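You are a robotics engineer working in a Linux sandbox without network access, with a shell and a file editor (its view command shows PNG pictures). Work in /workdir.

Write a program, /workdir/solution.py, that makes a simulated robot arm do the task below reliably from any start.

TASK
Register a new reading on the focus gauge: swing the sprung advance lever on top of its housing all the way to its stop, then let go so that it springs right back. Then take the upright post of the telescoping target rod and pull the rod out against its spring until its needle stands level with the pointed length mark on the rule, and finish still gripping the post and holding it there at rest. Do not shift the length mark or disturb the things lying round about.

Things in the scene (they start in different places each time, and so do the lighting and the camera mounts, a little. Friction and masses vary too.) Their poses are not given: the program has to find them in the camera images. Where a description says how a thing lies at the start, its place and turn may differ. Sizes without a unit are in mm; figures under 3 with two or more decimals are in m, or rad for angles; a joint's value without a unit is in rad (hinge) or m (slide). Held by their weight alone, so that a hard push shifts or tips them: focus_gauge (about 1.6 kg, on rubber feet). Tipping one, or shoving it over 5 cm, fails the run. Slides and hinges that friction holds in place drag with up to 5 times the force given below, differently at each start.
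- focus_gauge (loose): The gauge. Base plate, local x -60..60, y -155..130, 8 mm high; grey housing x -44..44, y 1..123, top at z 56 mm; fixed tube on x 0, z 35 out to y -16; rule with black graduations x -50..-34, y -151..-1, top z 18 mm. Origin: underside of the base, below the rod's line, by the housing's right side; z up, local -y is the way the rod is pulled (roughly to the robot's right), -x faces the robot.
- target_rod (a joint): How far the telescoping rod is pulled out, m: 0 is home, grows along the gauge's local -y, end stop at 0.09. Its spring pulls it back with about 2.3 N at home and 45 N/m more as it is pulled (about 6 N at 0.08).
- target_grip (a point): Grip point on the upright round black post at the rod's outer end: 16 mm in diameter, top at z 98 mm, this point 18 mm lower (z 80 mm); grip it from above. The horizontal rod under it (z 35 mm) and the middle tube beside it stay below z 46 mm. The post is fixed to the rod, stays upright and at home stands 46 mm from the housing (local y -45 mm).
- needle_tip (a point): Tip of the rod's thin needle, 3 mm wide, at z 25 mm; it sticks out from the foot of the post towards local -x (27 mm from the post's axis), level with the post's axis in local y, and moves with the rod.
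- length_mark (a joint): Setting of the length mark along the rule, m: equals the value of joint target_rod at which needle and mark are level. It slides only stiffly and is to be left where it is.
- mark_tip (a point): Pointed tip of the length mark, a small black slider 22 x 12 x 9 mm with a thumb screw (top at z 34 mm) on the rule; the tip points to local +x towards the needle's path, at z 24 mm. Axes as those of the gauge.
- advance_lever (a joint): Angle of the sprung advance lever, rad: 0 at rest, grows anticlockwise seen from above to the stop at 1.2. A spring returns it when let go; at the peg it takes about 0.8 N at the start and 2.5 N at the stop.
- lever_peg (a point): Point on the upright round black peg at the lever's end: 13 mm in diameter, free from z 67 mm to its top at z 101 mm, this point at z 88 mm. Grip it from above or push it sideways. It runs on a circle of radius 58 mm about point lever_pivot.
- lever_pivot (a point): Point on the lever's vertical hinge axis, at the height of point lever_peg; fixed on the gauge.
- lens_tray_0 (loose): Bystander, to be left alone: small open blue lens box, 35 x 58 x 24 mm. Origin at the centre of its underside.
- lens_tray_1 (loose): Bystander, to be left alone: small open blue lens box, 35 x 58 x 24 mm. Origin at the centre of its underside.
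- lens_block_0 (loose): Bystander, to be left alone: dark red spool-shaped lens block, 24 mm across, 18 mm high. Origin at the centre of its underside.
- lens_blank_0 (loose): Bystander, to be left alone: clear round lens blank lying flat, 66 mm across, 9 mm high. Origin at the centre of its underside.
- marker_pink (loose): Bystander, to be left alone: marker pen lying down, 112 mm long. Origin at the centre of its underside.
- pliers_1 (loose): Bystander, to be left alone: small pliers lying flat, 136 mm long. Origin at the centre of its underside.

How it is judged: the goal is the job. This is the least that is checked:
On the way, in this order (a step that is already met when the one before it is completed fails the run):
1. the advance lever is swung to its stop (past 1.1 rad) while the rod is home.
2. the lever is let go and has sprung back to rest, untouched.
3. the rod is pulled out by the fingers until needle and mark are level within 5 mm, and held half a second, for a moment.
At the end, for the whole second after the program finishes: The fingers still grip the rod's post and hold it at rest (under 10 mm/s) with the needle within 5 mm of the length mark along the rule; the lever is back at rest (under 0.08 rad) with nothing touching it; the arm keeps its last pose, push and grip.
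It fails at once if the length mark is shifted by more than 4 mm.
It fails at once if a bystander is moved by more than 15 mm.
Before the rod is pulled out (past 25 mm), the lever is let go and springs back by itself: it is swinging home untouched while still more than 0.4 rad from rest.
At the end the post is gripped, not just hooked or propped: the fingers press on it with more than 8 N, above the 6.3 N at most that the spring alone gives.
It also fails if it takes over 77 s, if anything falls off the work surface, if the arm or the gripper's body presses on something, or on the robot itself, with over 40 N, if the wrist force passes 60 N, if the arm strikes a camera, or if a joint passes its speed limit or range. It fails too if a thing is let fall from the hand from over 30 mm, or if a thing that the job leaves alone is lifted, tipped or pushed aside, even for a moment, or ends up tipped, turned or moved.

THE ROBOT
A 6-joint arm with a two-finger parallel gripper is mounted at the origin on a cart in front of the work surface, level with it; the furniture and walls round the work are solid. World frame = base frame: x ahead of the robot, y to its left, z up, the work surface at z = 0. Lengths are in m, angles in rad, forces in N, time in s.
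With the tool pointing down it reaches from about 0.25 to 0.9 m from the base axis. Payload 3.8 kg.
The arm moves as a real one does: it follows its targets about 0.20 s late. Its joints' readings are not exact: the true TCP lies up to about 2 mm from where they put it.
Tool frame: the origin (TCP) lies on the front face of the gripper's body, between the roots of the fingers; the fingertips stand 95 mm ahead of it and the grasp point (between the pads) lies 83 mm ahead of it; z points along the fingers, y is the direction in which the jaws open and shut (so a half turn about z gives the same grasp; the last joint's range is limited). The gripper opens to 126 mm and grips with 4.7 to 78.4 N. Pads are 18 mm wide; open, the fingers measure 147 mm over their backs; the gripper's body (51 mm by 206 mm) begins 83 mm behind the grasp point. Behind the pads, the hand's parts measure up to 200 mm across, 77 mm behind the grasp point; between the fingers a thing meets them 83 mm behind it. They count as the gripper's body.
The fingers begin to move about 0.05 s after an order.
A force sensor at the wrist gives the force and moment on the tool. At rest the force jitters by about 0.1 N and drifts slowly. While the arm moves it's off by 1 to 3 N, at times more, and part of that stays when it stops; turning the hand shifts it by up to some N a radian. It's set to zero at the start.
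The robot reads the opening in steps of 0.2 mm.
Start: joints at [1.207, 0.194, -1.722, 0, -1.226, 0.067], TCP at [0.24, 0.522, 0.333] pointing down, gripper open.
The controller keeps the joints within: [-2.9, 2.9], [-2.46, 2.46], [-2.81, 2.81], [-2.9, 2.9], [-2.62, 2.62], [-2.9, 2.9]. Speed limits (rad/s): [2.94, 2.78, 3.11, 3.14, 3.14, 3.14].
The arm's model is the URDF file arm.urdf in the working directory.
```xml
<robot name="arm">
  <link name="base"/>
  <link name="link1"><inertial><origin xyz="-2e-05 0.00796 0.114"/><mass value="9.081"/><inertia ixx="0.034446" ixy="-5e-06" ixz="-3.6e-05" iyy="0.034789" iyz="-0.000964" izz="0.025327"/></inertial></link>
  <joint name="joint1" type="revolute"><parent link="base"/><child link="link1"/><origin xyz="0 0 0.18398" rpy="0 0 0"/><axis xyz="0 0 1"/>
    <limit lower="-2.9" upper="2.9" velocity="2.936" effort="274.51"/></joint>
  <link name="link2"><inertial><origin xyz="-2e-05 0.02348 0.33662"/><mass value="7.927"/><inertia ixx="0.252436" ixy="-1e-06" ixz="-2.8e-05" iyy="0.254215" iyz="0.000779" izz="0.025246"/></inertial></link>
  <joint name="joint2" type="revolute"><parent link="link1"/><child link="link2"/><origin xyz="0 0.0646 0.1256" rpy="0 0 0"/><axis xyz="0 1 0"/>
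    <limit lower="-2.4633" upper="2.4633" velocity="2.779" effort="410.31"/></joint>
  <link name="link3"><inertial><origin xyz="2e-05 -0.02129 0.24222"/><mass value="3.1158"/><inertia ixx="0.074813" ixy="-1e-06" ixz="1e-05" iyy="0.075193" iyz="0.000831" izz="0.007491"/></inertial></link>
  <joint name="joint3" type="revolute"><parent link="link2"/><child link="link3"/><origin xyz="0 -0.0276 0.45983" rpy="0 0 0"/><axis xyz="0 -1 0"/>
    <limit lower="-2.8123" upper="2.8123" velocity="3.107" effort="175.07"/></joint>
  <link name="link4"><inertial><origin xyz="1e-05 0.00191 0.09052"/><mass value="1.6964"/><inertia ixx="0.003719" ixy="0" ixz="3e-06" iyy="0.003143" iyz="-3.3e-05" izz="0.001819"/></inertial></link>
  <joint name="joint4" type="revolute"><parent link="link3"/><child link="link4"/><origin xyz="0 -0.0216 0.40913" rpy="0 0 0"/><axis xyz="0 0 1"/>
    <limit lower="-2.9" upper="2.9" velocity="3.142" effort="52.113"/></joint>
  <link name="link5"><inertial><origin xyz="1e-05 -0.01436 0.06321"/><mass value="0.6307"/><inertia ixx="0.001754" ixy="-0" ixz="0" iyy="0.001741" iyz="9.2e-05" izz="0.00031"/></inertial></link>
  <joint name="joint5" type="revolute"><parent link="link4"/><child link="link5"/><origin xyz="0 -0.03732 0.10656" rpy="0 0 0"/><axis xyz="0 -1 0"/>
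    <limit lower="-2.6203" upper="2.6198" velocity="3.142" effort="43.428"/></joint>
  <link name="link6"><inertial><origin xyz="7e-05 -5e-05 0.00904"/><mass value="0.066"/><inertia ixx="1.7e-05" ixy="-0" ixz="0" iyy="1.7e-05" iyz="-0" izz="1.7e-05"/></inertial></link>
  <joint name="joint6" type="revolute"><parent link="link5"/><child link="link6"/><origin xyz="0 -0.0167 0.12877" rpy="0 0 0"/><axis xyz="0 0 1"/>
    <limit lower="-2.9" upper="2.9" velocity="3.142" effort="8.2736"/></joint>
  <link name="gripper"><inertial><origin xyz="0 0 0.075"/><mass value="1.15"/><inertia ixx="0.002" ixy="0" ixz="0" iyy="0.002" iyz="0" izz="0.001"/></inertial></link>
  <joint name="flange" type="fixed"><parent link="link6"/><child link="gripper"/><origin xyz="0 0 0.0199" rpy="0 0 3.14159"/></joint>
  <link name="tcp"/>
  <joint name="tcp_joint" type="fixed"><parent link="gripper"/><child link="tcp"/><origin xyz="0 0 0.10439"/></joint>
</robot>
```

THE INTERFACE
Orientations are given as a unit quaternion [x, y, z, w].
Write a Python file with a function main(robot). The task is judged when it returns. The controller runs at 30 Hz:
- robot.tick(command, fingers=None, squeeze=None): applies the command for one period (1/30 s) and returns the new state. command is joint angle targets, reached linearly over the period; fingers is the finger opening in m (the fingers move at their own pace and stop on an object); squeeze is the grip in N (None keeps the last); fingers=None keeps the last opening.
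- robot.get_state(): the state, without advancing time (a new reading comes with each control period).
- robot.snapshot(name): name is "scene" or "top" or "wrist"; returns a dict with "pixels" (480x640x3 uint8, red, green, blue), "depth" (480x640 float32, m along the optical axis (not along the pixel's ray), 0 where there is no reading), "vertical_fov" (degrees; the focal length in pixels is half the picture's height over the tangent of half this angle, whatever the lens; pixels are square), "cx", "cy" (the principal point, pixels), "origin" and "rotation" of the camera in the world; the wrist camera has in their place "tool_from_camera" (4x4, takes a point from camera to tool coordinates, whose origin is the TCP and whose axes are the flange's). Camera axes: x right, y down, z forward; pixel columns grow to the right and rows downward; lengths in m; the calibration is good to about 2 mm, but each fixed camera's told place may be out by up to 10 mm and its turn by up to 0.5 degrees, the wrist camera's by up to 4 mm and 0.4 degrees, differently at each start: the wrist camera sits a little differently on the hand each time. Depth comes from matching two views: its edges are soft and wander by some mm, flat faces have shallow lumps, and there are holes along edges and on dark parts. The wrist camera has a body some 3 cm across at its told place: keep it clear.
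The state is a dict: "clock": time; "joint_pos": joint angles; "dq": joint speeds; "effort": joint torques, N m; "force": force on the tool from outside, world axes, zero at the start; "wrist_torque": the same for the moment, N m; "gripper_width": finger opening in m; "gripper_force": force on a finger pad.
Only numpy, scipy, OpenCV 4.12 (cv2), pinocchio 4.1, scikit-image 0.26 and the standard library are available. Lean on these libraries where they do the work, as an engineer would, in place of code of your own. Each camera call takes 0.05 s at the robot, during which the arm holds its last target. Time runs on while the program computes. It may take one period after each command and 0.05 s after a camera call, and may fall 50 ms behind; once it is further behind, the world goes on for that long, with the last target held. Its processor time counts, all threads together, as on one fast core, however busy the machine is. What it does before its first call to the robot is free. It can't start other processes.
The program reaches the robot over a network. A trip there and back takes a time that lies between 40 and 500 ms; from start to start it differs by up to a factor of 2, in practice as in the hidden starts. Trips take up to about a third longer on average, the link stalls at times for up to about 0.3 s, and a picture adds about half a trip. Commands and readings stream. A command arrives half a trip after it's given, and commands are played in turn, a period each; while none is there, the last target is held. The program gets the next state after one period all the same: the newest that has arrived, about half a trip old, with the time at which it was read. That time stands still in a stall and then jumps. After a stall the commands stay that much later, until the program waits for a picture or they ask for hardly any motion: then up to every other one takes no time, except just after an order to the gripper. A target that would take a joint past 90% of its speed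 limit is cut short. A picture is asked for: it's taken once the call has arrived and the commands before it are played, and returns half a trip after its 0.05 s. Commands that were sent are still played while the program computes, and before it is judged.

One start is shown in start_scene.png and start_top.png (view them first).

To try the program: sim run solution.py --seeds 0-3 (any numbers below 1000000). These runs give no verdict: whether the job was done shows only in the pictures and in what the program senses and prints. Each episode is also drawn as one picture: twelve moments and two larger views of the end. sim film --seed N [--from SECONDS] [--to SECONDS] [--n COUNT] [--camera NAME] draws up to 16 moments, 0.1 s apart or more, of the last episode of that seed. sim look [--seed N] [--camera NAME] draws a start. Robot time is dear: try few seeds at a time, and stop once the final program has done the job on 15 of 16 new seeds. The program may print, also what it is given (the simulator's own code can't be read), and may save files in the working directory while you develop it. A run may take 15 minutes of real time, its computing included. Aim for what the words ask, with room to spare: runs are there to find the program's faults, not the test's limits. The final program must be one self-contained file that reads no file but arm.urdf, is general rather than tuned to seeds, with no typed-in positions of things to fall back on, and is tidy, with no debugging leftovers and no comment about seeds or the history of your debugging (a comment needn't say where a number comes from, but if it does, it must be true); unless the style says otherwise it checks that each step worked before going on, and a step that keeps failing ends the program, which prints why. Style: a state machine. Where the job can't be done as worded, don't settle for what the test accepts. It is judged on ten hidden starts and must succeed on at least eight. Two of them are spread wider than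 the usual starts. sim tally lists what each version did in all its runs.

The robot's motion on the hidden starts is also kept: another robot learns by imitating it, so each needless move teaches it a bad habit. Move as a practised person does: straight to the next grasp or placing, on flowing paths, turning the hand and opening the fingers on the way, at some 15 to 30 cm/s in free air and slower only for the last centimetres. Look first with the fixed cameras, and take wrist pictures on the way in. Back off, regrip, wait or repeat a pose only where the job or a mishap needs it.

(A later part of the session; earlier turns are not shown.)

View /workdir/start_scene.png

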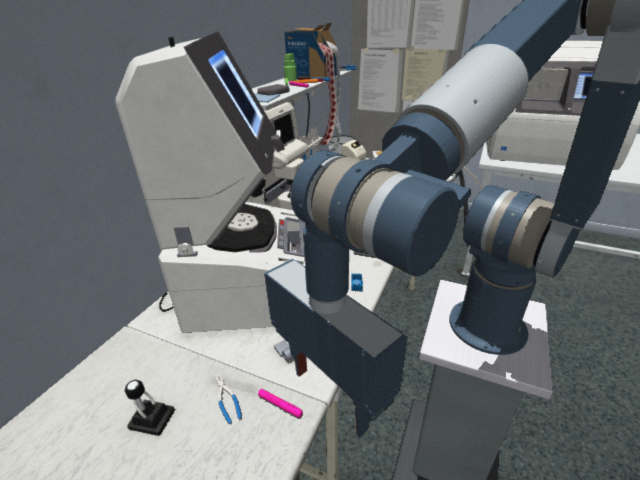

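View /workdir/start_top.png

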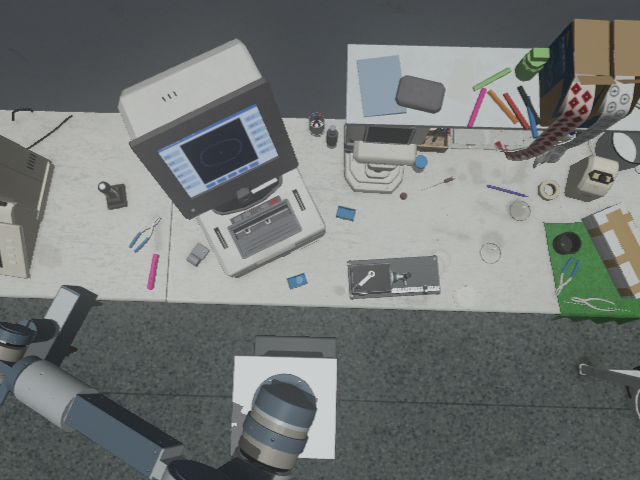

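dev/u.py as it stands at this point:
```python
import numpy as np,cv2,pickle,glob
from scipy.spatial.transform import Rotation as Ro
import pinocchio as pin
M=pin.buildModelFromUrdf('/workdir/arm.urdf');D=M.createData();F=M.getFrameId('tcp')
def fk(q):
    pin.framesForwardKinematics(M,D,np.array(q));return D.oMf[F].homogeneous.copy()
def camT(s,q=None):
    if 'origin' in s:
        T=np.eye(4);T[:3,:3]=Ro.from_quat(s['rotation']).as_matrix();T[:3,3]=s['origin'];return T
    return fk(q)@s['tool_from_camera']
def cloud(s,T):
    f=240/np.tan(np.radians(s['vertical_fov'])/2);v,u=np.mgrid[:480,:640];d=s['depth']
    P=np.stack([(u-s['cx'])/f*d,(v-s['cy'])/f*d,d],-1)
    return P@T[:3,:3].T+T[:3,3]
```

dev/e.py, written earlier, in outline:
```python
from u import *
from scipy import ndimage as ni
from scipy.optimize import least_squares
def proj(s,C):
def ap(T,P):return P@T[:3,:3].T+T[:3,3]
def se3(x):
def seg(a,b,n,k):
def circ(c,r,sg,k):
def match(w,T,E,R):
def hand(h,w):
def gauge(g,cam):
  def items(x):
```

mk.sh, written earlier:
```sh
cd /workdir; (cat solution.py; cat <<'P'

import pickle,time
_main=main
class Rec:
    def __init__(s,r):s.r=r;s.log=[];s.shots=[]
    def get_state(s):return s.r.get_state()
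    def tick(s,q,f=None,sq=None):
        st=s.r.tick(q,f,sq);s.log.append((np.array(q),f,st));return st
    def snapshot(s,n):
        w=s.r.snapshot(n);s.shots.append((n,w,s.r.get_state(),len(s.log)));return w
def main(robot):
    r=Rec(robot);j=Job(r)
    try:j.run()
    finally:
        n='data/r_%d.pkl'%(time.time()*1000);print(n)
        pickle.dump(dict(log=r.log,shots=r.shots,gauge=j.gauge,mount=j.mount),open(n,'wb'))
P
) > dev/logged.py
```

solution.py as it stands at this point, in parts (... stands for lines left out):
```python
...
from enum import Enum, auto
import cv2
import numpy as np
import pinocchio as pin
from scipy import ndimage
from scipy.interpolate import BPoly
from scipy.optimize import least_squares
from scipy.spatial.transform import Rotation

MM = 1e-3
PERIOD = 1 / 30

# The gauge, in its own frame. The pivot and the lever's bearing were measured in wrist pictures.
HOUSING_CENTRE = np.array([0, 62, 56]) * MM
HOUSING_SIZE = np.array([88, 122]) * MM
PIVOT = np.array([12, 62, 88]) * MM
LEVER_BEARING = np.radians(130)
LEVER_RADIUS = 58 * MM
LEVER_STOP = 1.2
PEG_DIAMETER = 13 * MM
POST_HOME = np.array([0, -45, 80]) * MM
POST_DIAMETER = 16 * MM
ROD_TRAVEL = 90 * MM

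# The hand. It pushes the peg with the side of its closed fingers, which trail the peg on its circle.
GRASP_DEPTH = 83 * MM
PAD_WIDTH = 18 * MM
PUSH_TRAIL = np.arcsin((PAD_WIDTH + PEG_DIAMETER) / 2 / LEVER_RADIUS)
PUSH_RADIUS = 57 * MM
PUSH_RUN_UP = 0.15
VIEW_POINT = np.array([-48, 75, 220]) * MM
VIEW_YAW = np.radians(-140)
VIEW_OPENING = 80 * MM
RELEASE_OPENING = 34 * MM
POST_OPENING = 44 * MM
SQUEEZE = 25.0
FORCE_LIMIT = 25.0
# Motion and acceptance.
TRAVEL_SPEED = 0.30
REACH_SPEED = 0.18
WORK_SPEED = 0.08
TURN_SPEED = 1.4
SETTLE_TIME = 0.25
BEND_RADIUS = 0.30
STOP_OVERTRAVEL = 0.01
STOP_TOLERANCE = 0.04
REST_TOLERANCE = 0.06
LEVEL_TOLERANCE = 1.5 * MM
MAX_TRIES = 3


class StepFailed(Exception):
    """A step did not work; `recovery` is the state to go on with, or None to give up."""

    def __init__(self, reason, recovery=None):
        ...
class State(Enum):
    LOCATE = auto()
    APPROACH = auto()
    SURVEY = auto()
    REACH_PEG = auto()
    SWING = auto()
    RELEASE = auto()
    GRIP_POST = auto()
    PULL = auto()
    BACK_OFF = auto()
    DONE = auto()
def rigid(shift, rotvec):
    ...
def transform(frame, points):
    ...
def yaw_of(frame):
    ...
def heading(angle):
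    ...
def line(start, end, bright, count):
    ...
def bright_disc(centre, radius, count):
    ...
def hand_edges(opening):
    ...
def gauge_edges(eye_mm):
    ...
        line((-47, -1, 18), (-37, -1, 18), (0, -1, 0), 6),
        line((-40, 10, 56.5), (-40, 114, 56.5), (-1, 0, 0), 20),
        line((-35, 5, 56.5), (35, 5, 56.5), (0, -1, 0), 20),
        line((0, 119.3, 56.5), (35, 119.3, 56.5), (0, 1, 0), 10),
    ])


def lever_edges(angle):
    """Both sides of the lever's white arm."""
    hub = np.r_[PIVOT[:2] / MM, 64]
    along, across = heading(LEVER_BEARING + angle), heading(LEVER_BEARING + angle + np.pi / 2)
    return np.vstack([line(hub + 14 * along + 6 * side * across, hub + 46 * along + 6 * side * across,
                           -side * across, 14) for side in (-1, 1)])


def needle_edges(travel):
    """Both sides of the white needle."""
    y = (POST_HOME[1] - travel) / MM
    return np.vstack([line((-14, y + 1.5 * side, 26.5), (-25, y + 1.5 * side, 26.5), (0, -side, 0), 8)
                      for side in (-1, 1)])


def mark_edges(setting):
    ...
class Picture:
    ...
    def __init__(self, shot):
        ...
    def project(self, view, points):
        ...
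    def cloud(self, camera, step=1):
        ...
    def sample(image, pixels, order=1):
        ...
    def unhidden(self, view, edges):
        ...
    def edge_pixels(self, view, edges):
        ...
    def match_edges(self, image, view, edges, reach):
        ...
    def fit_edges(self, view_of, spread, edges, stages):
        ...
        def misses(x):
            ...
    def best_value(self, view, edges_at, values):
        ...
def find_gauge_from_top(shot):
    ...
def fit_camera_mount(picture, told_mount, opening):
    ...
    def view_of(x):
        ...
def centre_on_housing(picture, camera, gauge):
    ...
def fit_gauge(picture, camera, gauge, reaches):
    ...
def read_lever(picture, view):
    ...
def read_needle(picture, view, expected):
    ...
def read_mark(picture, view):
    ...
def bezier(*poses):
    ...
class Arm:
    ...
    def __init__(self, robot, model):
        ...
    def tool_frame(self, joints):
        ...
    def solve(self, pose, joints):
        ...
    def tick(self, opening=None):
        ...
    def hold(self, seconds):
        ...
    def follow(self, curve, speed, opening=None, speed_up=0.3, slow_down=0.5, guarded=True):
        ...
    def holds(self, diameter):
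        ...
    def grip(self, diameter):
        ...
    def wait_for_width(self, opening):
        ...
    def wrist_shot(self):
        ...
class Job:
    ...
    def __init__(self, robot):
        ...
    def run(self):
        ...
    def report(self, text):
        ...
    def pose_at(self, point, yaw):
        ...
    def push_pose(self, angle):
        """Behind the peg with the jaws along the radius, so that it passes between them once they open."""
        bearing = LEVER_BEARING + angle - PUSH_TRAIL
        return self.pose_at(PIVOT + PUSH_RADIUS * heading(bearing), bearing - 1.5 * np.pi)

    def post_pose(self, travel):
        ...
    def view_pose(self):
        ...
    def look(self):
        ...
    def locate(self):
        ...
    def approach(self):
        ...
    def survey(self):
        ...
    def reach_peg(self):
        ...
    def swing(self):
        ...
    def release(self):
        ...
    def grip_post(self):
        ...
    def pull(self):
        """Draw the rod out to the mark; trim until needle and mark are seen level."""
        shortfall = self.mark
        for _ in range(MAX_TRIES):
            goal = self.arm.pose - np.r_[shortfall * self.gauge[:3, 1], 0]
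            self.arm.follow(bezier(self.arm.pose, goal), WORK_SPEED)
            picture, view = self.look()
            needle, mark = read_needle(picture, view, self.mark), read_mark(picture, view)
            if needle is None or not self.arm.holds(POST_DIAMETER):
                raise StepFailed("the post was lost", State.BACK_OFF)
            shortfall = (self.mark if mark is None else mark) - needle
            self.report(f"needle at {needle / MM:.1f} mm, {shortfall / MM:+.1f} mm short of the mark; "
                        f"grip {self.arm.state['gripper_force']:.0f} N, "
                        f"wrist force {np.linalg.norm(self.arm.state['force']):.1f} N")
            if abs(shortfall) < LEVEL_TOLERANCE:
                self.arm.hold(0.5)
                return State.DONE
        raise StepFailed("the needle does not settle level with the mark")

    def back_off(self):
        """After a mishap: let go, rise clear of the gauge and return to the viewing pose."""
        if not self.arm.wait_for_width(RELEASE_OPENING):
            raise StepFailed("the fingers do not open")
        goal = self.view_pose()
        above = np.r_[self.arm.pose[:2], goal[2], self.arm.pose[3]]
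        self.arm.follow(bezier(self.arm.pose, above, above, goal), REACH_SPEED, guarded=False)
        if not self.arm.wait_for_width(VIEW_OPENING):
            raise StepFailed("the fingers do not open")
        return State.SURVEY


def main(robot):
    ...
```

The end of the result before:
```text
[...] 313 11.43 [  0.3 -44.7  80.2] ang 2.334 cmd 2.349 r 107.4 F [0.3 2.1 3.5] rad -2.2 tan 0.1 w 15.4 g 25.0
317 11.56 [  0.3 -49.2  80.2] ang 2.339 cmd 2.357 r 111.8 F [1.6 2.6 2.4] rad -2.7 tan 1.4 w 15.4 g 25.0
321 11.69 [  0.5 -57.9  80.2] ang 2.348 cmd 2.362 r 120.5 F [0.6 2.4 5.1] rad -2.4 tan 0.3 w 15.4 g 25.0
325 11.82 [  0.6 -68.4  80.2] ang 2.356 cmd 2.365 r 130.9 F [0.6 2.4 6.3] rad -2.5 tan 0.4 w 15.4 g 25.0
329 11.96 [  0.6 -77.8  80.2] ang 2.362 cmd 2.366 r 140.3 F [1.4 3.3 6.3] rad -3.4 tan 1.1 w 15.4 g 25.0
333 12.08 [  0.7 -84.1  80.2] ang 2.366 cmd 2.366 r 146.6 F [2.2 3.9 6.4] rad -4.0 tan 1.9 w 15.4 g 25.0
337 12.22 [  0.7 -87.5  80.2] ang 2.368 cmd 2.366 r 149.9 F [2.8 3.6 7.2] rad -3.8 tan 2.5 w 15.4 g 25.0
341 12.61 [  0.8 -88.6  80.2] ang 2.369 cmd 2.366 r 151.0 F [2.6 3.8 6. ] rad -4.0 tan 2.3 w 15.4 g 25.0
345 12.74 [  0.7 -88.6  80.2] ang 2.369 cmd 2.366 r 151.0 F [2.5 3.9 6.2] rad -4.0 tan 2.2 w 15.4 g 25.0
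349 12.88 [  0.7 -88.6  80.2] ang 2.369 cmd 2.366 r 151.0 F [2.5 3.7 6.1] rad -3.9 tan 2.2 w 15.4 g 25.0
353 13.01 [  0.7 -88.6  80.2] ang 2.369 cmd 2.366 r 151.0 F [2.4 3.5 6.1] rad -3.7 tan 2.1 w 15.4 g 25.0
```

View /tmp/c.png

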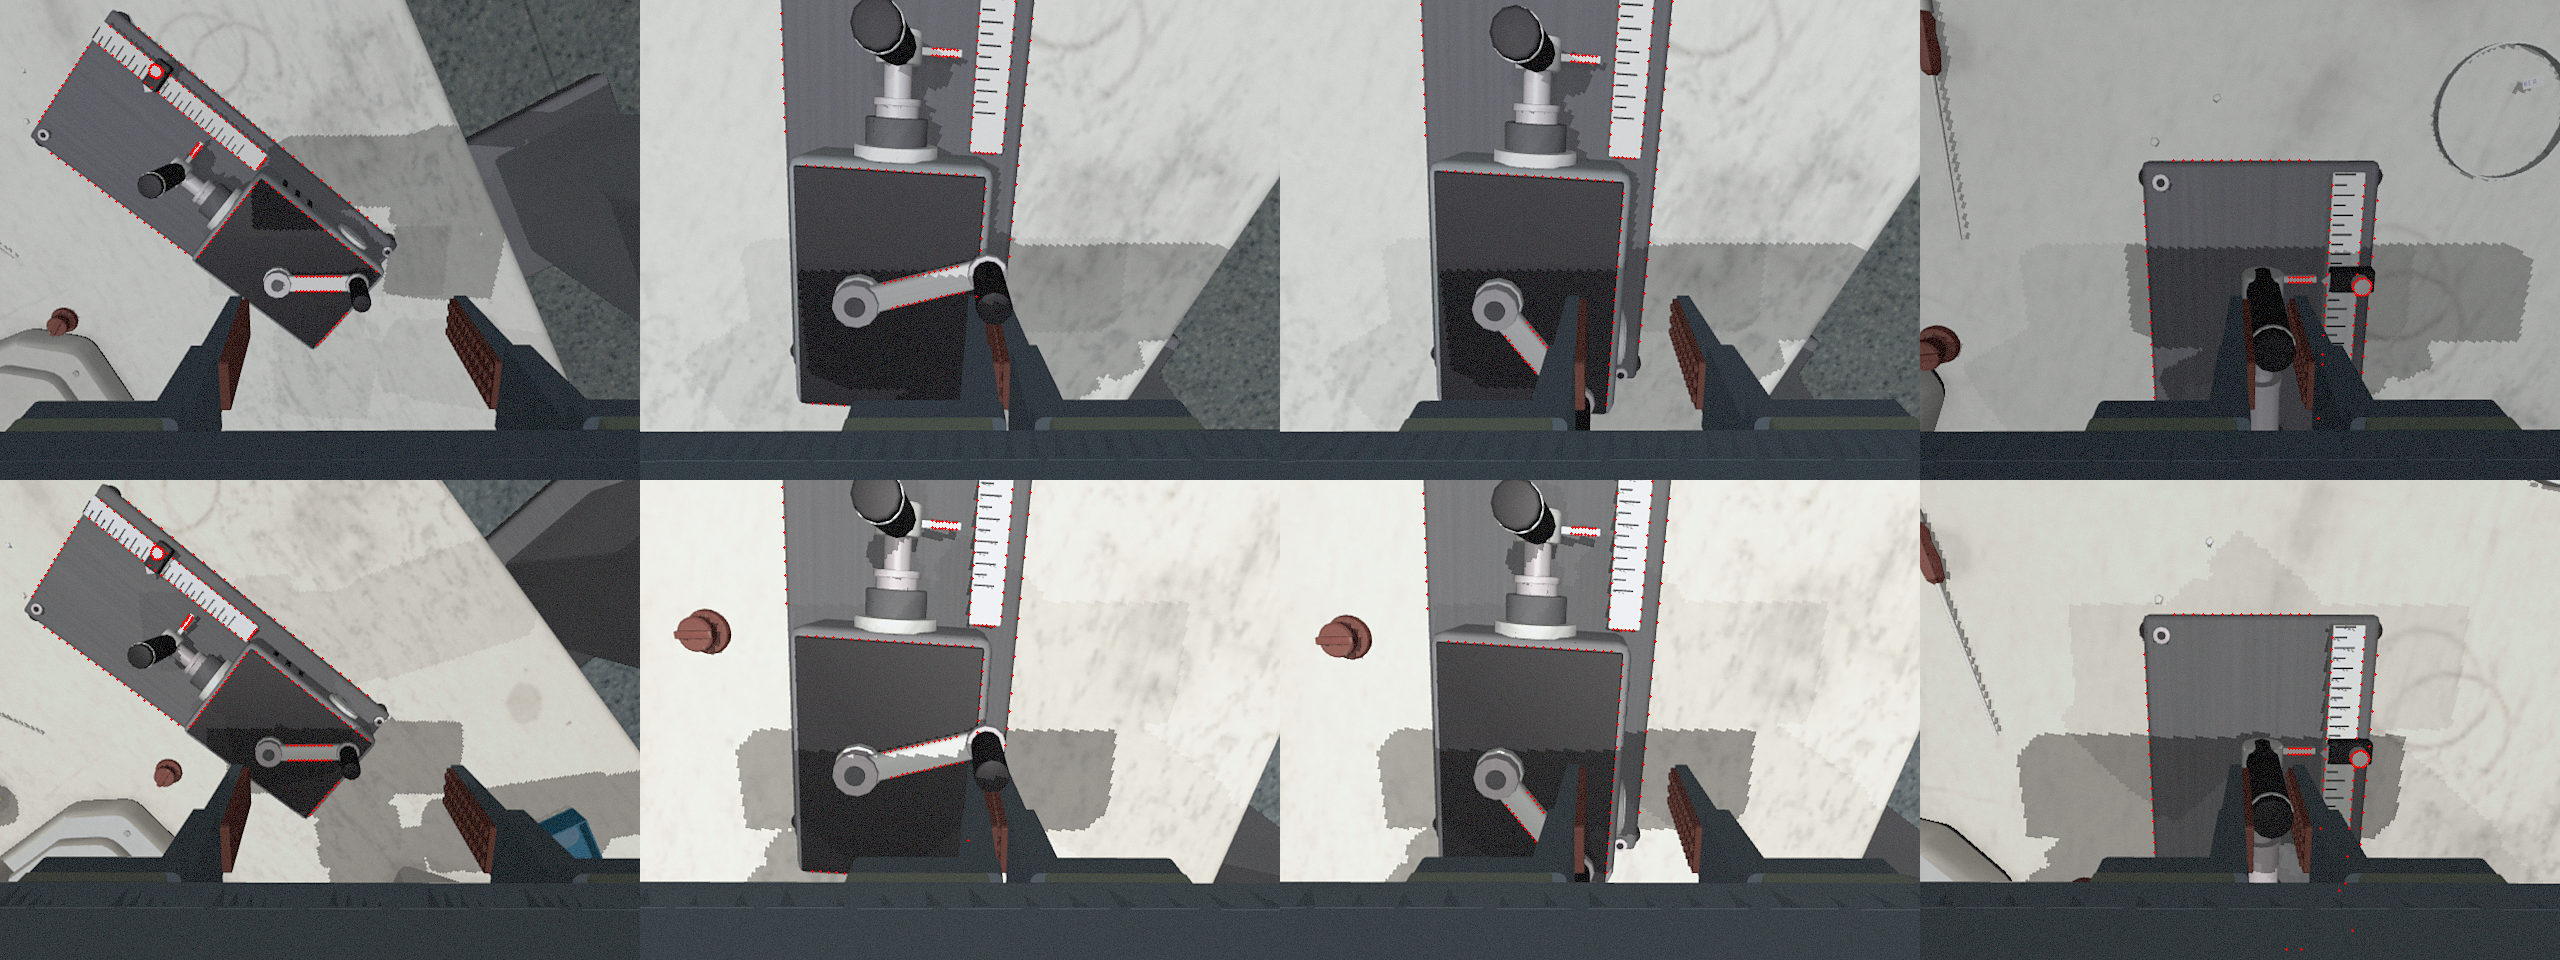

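```bash
cd /workdir/dev; cat > l.py <<'E'
import sys;sys.path.insert(0,'..')
from u import *
import solution as S
for f in sorted(glob.glob('../data/r_*')+glob.glob('../data/old/r_*')):
    d=pickle.load(open(f,'rb'));k=0
    for n,w,s,i in d['shots'][:-1]:
        if n=='top':G=S.find_gauge_from_top(w);continue
        p=S.Picture(w);cam=fk(s['joint_pos'])@d['mount']
        if not k:G=S.centre_on_housing(p,cam,G)
        G=S.fit_gauge(p,cam,G,(12,8,4,2));v=np.linalg.inv(cam)@G;a=S.read_lever(p,v)
        P=p.cloud(np.linalg.inv(v)).reshape(-1,3)*1000;r=P-S.PIVOT*1000;al=r@S.heading(S.LEVER_BEARING+a);ac=r@S.heading(S.LEVER_BEARING+a+np.pi/2)
        z=np.median(P[(al>18)&(al<40)&(abs(ac)<3)&(P[:,2]<72),2]);zp=np.median(P[(abs(P[:,0]-15)<15)&(abs(P[:,1]-28)<12),2])
        top=P[(abs(P[:,2]-101)<2)&(np.hypot(al-58,ac)<10)&(ac>-3)] if 0 else P[(abs(P[:,2]-101)<1.5)&(np.hypot(al-58,ac)<10)]
        c=top.mean(0)-S.PIVOT*1000 if len(top) else np.zeros(3)
        E=S.lever_edges(a);t,nn,ok=p.match_edges(p.grey,v,E,4);ok&=p.unhidden(v,E);res=((t-p.project(v,E[:,:3]/1000))*nn).sum(1)
        from e import circ
        H=circ((12,62,68.3),4.6,1,16);cand=[(x,y) for x in np.arange(-2,2.1,.25) for y in np.arange(-2,2.1,.25)]
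        hb=p.best_value(v,lambda q:H+np.r_[q,np.zeros(7)],cand)
        print(k,'a %.2f z %.1f panel %.1f pegang %.3f r %.1f'%(a,z,zp,np.arctan2(c[1],c[0])%(2*np.pi)-S.LEVER_BEARING,np.hypot(*c[:2])),'res',np.median(res[:14][ok[:14]]).round(2),np.median(res[14:][ok[14:]]).round(2),hb and np.array(hb));k+=1
E
python3 l.py 2>/dev/null
```

```bash
cd /workdir; for s in $(seq 100 179); do f=$(sim look --seed $s --camera top | awk '{print $2}'); mv $f /tmp/top_$s.png; done; python3 - <<'E'
import cv2,numpy as np
for s in range(100,180):
    i=cv2.imread(f'/tmp/top_{s}.png');g=i.mean(2);t=np.median(g[200:290,330:520]);m=(g<.68*t).astype('u1');m[:185]=0;m[:,:325]=0;m[:,530:]=0
    m=cv2.morphologyEx(cv2.morphologyEx(m,cv2.MORPH_CLOSE,np.ones((3,3))),cv2.MORPH_OPEN,np.ones((5,5)))
    n,L,st,ce=cv2.connectedComponentsWithStats(m);k=[j for j in range(1,n) if 1500<st[j,4]<4500]
    if not k:print(s,'?');continue
    c,wh,a=cv2.minAreaRect(np.argwhere(L==k[0])[:,::-1].astype('f4'));a=a if wh[0]>wh[1] else a-90;print(s,round(c[0]),round(c[1]),round(-((a+90)%180-90)),end=' | ')
E
```

```text
0 a 0.00 z 67.7 panel 59.2 pegang 0.054 r 57.5 res -0.73 -0.73 [0.25 0.25]
1 a 1.16 z 67.2 panel 180.4 pegang 1.182 r 58.8 res -2.31 0.11 [0.25 0.5 ]
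2 a -0.02 z 67.6 panel 183.3 pegang -2.269 r 0.0 res -0.19 -1.45 [0.25 0.5 ]
0 a -0.01 z 67.2 panel 58.7 pegang 0.046 r 58.3 res -0.07 0.2 [0.5 0. ]
1 a 1.12 z 67.1 panel 182.7 pegang 1.176 r 58.6 res -0.31 -1.25 [0.25 0.25]
2 a 1.21 z 66.9 panel 181.4 pegang 1.249 r 58.0 res -1.14 -0.51 [0.   0.25]
3 a -0.02 z 67.1 panel 186.4 pegang -2.269 r 0.0 res -0.01 -0.79 [0.25 0.5 ]
0 a -0.02 z 66.4 panel 57.9 pegang 0.022 r 57.6 res 0.18 -0.02 [0.   0.25]
1 a 1.17 z 66.9 panel 182.2 pegang 1.182 r 57.1 res -0.13 -0.72 [0.5 0.5]
2 a -0.03 z 67.2 panel 183.2 pegang -2.269 r 0.0 res -0.25 -1.29 [0.25 0.5 ]
0 a -0.02 z 66.4 panel 57.8 pegang 0.024 r 56.9 res 0.15 -0.39 [0.25 0.  ]
1 a 1.16 z 67.0 panel 186.0 pegang 1.172 r 57.4 res 0.13 0.07 [0.5 0.5]
2 a -0.04 z 67.0 panel 186.9 pegang -2.269 r 0.0 res 0.23 -1.55 [0.25 0.5 ]
```

```text
100 400 249 0 | 101 378 251 12 | 102 416 264 8 | 103 399 244 22 | 104 381 220 2 | 105 398 251 13 | 106 379 258 9 | 107 410 267 19 | 108 401 266 6 | 109 390 261 6 | 110 372 256 10 | 111 394 265 17 | 112 379 271 -1 | 113 410 268 13 | 114 417 252 17 | 115 383 240 21 | 116 364 245 23 | 117 415 255 -3 | 118 385 228 2 | 119 387 237 3 | 120 417 249 16 | 121 392 257 14 | 122 390 245 4 | 123 403 222 1 | 124 402 267 19 | 125 384 212 2 | 126 380 241 26 | 127 408 227 23 | 128 400 231 10 | 129 402 251 21 | 130 382 259 10 | 131 395 259 0 | 132 395 254 21 | 133 397 246 15 | 134 412 243 20 | 135 404 241 24 | 136 377 265 6 | 137 382 254 16 | 138 381 266 23 | 139 396 284 -2 | 140 391 252 3 | 141 365 234 2 | 142 372 253 24 | 143 385 219 17 | 144 416 236 0 | 145 407 246 2 | 146 381 246 8 | 147 376 247 14 | 148 379 248 15 | 149 378 256 16 | 150 378 227 7 | 151 422 252 17 | 152 408 261 11 | 153 365 250 22 | 154 380 224 2 | 155 372 233 14 | 156 408 259 0 | 157 372 268 2 | 158 369 260 13 | 159 379 233 7 | 160 404 272 16 | 161 376 259 6 | 162 ?
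163 413 264 21 | 164 399 268 0 | 165 380 239 23 | 166 366 257 3 | 167 382 244 0 | 168 408 246 18 | 169 379 254 17 | 170 358 245 24 | 171 393 234 6 | 172 383 238 6 | 173 394 244 11 | 174 389 266 10 | 175 411 248 2 | 176 379 252 23 | 177 402 269 12 | 178 386 251 20 | 179 385 250 2 |
```

```bash
cd /workdir; python3 - <<'E'
s=open('solution.py').read()
def rep(a,b):
    global s
    assert a in s,a
    s=s.replace(a,b)
a=s.index("def lever_edges");b=s.index("def needle_edges")
s=s[:a]+'''def lever_edges(angle):
    """The outline of the lever's white arm, seen from ahead: its far top edge and its near lower one."""
    along, across = heading(LEVER_BEARING + angle), heading(LEVER_BEARING + angle + np.pi / 2)
    edges = []
    for side, height in ((-1, 65.5), (1, 62.5)):
        root = np.r_[PIVOT[:2] / MM, height] + 6 * side * across
        edges.append(line(root + 14 * along, root + 46 * along, -side * across, 14))
    return np.vstack(edges)


'''+s[b:]
rep("STOP_OVERTRAVEL = 0.01","STOP_OVERTRAVEL = 0.035")
rep("LEVEL_TOLERANCE = 1.5","LEVEL_TOLERANCE = 2.5")
rep("PIVOT = np.array([12, 62, 88])","PIVOT = np.array([12, 62, 0])")
rep("PUSH_RUN_UP = 0.15","PUSH_HEIGHT = 91 * MM\nPUSH_RUN_UP = 0.15")
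rep("PIVOT + PUSH_RADIUS * heading(bearing), bearing","PIVOT + PUSH_RADIUS * heading(bearing) + [0, 0, PUSH_HEIGHT], bearing")
rep('''        if not self.arm.wait_for_width(RELEASE_OPENING):
''','''        if not self.arm.wait_for_width(max(self.arm.state["gripper_width"], RELEASE_OPENING)):
''')
rep('''{shortfall / MM:+.1f} mm short of the mark; "''','''{-shortfall / MM:+.1f} mm from the mark; "''')
open('solution.py','w').write(s)
E
mv data/r_* data/old; sh dev/mk.sh; for s in 139 125 170 162; do sim run dev/logged.py --seeds $s; done; cd dev;  python3 s.py 0 ../data/r_*
```

View /tmp/c.png

```text
seed 139: ran (14.86 s, 0.12 s of it while the program computed)
  peaks (forces smoothed over 0.04 s; joint_speed as a share of its limit): {'wrist_N': 10.23, 'joint_speed': 0.36}
  printed:
      5.0 s  gauge at (0.394, -0.337), turned -1 deg; mark at 73.5 mm
      8.8 s  lever at 1.20 rad, wrist force 5.7 N
      9.5 s  lever back at -0.01 rad
     12.9 s  needle at 74.3 mm, +1.3 mm from the mark; grip 25 N, wrist force 9.7 N
     13.4 s  done
    data/r_1799216988405.pkl
seed 139 drawn, picture: /workdir/pics/film_9_139.png
1 run
seed 125: ran (14.18 s, 0.07 s of it while the program computed)
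  peaks (forces smoothed over 0.04 s; joint_speed as a share of its limit): {'wrist_N': 7.13, 'joint_speed': 0.35}
  printed:
      4.9 s  gauge at (0.580, -0.288), turned 2 deg; mark at 38.9 mm
      8.6 s  lever at 1.19 rad, wrist force 6.9 N
      9.3 s  lever back at -0.02 rad
     12.3 s  needle at 38.7 mm, +0.1 mm from the mark; grip 25 N, wrist force 6.2 N
     12.8 s  done
    data/r_1799217005579.pkl
seed 125 drawn, picture: /workdir/pics/film_10_125.png
1 run
seed 170: ran (13.81 s, 0.12 s of it while the program computed)
  peaks (forces smoothed over 0.04 s; joint_speed as a share of its limit): {'wrist_N': 8.63, 'joint_speed': 0.36}
  printed:
      4.6 s  gauge at (0.470, -0.229), turned 24 deg; mark at 42.6 mm
      8.2 s  lever at 1.20 rad, wrist force 7.1 N
      8.9 s  lever back at -0.02 rad
     11.9 s  needle at 43.3 mm, +0.0 mm from the mark; grip 25 N, wrist force 8.2 N
     12.4 s  done
    data/r_1799217024135.pkl
seed 170 drawn, picture: /workdir/pics/film_11_170.png
1 run
seed 162: ran (14.44 s, 0.06 s of it while the program computed)
  peaks (forces smoothed over 0.04 s; joint_speed as a share of its limit): {'wrist_N': 8.76, 'joint_speed': 0.35}
  printed:
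      5.1 s  gauge at (0.423, -0.414), turned 20 deg; mark at 35.3 mm
      8.8 s  lever at 1.20 rad, wrist force 6.1 N
      9.5 s  lever back at -0.02 rad
     12.5 s  needle at 35.8 mm, +1.3 mm from the mark; grip 25 N, wrist force 8.4 N
     13.0 s  done
    data/r_1799217048719.pkl
seed 162 drawn, picture: /workdir/pics/film_12_162.png
1 run
shot 137 5.04 [-0.  0. -0.] 0.0 1.6653345369377348e-16 0.07352961624945546 0.0005 [-0.1 -0.7 -0. ]
shot 240 8.76 [-0.1  0.1  0.4] 0.005 1.2000000000000013 None 0.00025 [ 0.7  3.7 -4.3]
shot 255 9.49 [-0.1 -0.6  0.1] 0.0074 -0.009999999999999842 None 0.00025 [ 0.  -0.1  0.1]
shot 351 12.93 [0.2 0.1 0.5] 0.0068 None 0.0729302980974451 0.0744302980974451 [3.4 5.2 7.5]
shot 137 4.92 [ 0.  0. -0.] 0.0 -0.009999999999999842 0.03893677416726497 0.00025 [-0.3 -0.2  0. ]
shot 240 8.62 [0.1 0.  0.4] 0.0029 1.1900000000000013 None 0.00025 [ 1.   4.4 -5.2]
shot 255 9.33 [-0.  -0.5 -0.2] 0.0054 -0.01999999999999985 None 0.00025 [-0.2 -0.5  0. ]
shot 337 12.28 [ 0.5 -0.3  0.2] 0.0044 None 0.038571094153477245 0.038821094153477245 [2.6 3.6 4.3]
shot 125 4.57 [ 0.  0. -0.] 0.0 1.6653345369377348e-16 0.04255644789654857 0.00025 [-0.7  0.3  0.3]
shot 227 8.24 [-0.1  0.3  0.6] 0.0044 1.2000000000000013 None 0.00025 [ 0.9  4.9 -5. ]
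shot 242 8.94 [-0.1 -0.1  0.1] 0.0064 -0.01999999999999985 None 0.00025 [-0.2  0.3  0. ]
shot 325 11.91 [0.5 0.  0.7] 0.0036 None 0.04326293847325782 0.04326293847325782 [3.1 4.3 6.3]
shot 139 5.07 [0. 0. 0.] 0.0 1.6653345369377348e-16 0.03533710104863261 0.0005 [-0.4 -0.6  0. ]
shot 241 8.78 [0.1 0.2 0.2] 0.0037 1.2000000000000013 None 0.0005 [ 2.4  3.7 -4.2]
shot 256 9.54 [ 0.1 -0.4 -0.3] 0.0065 -0.01999999999999985 None 0.0005 [-0.1 -0.4  0. ]
shot 337 12.5 [ 0.4 -0.7  0.2] 0.004 None 0.03456921121290661 0.03581921121290661 [2.3 3.5 7.2]
```

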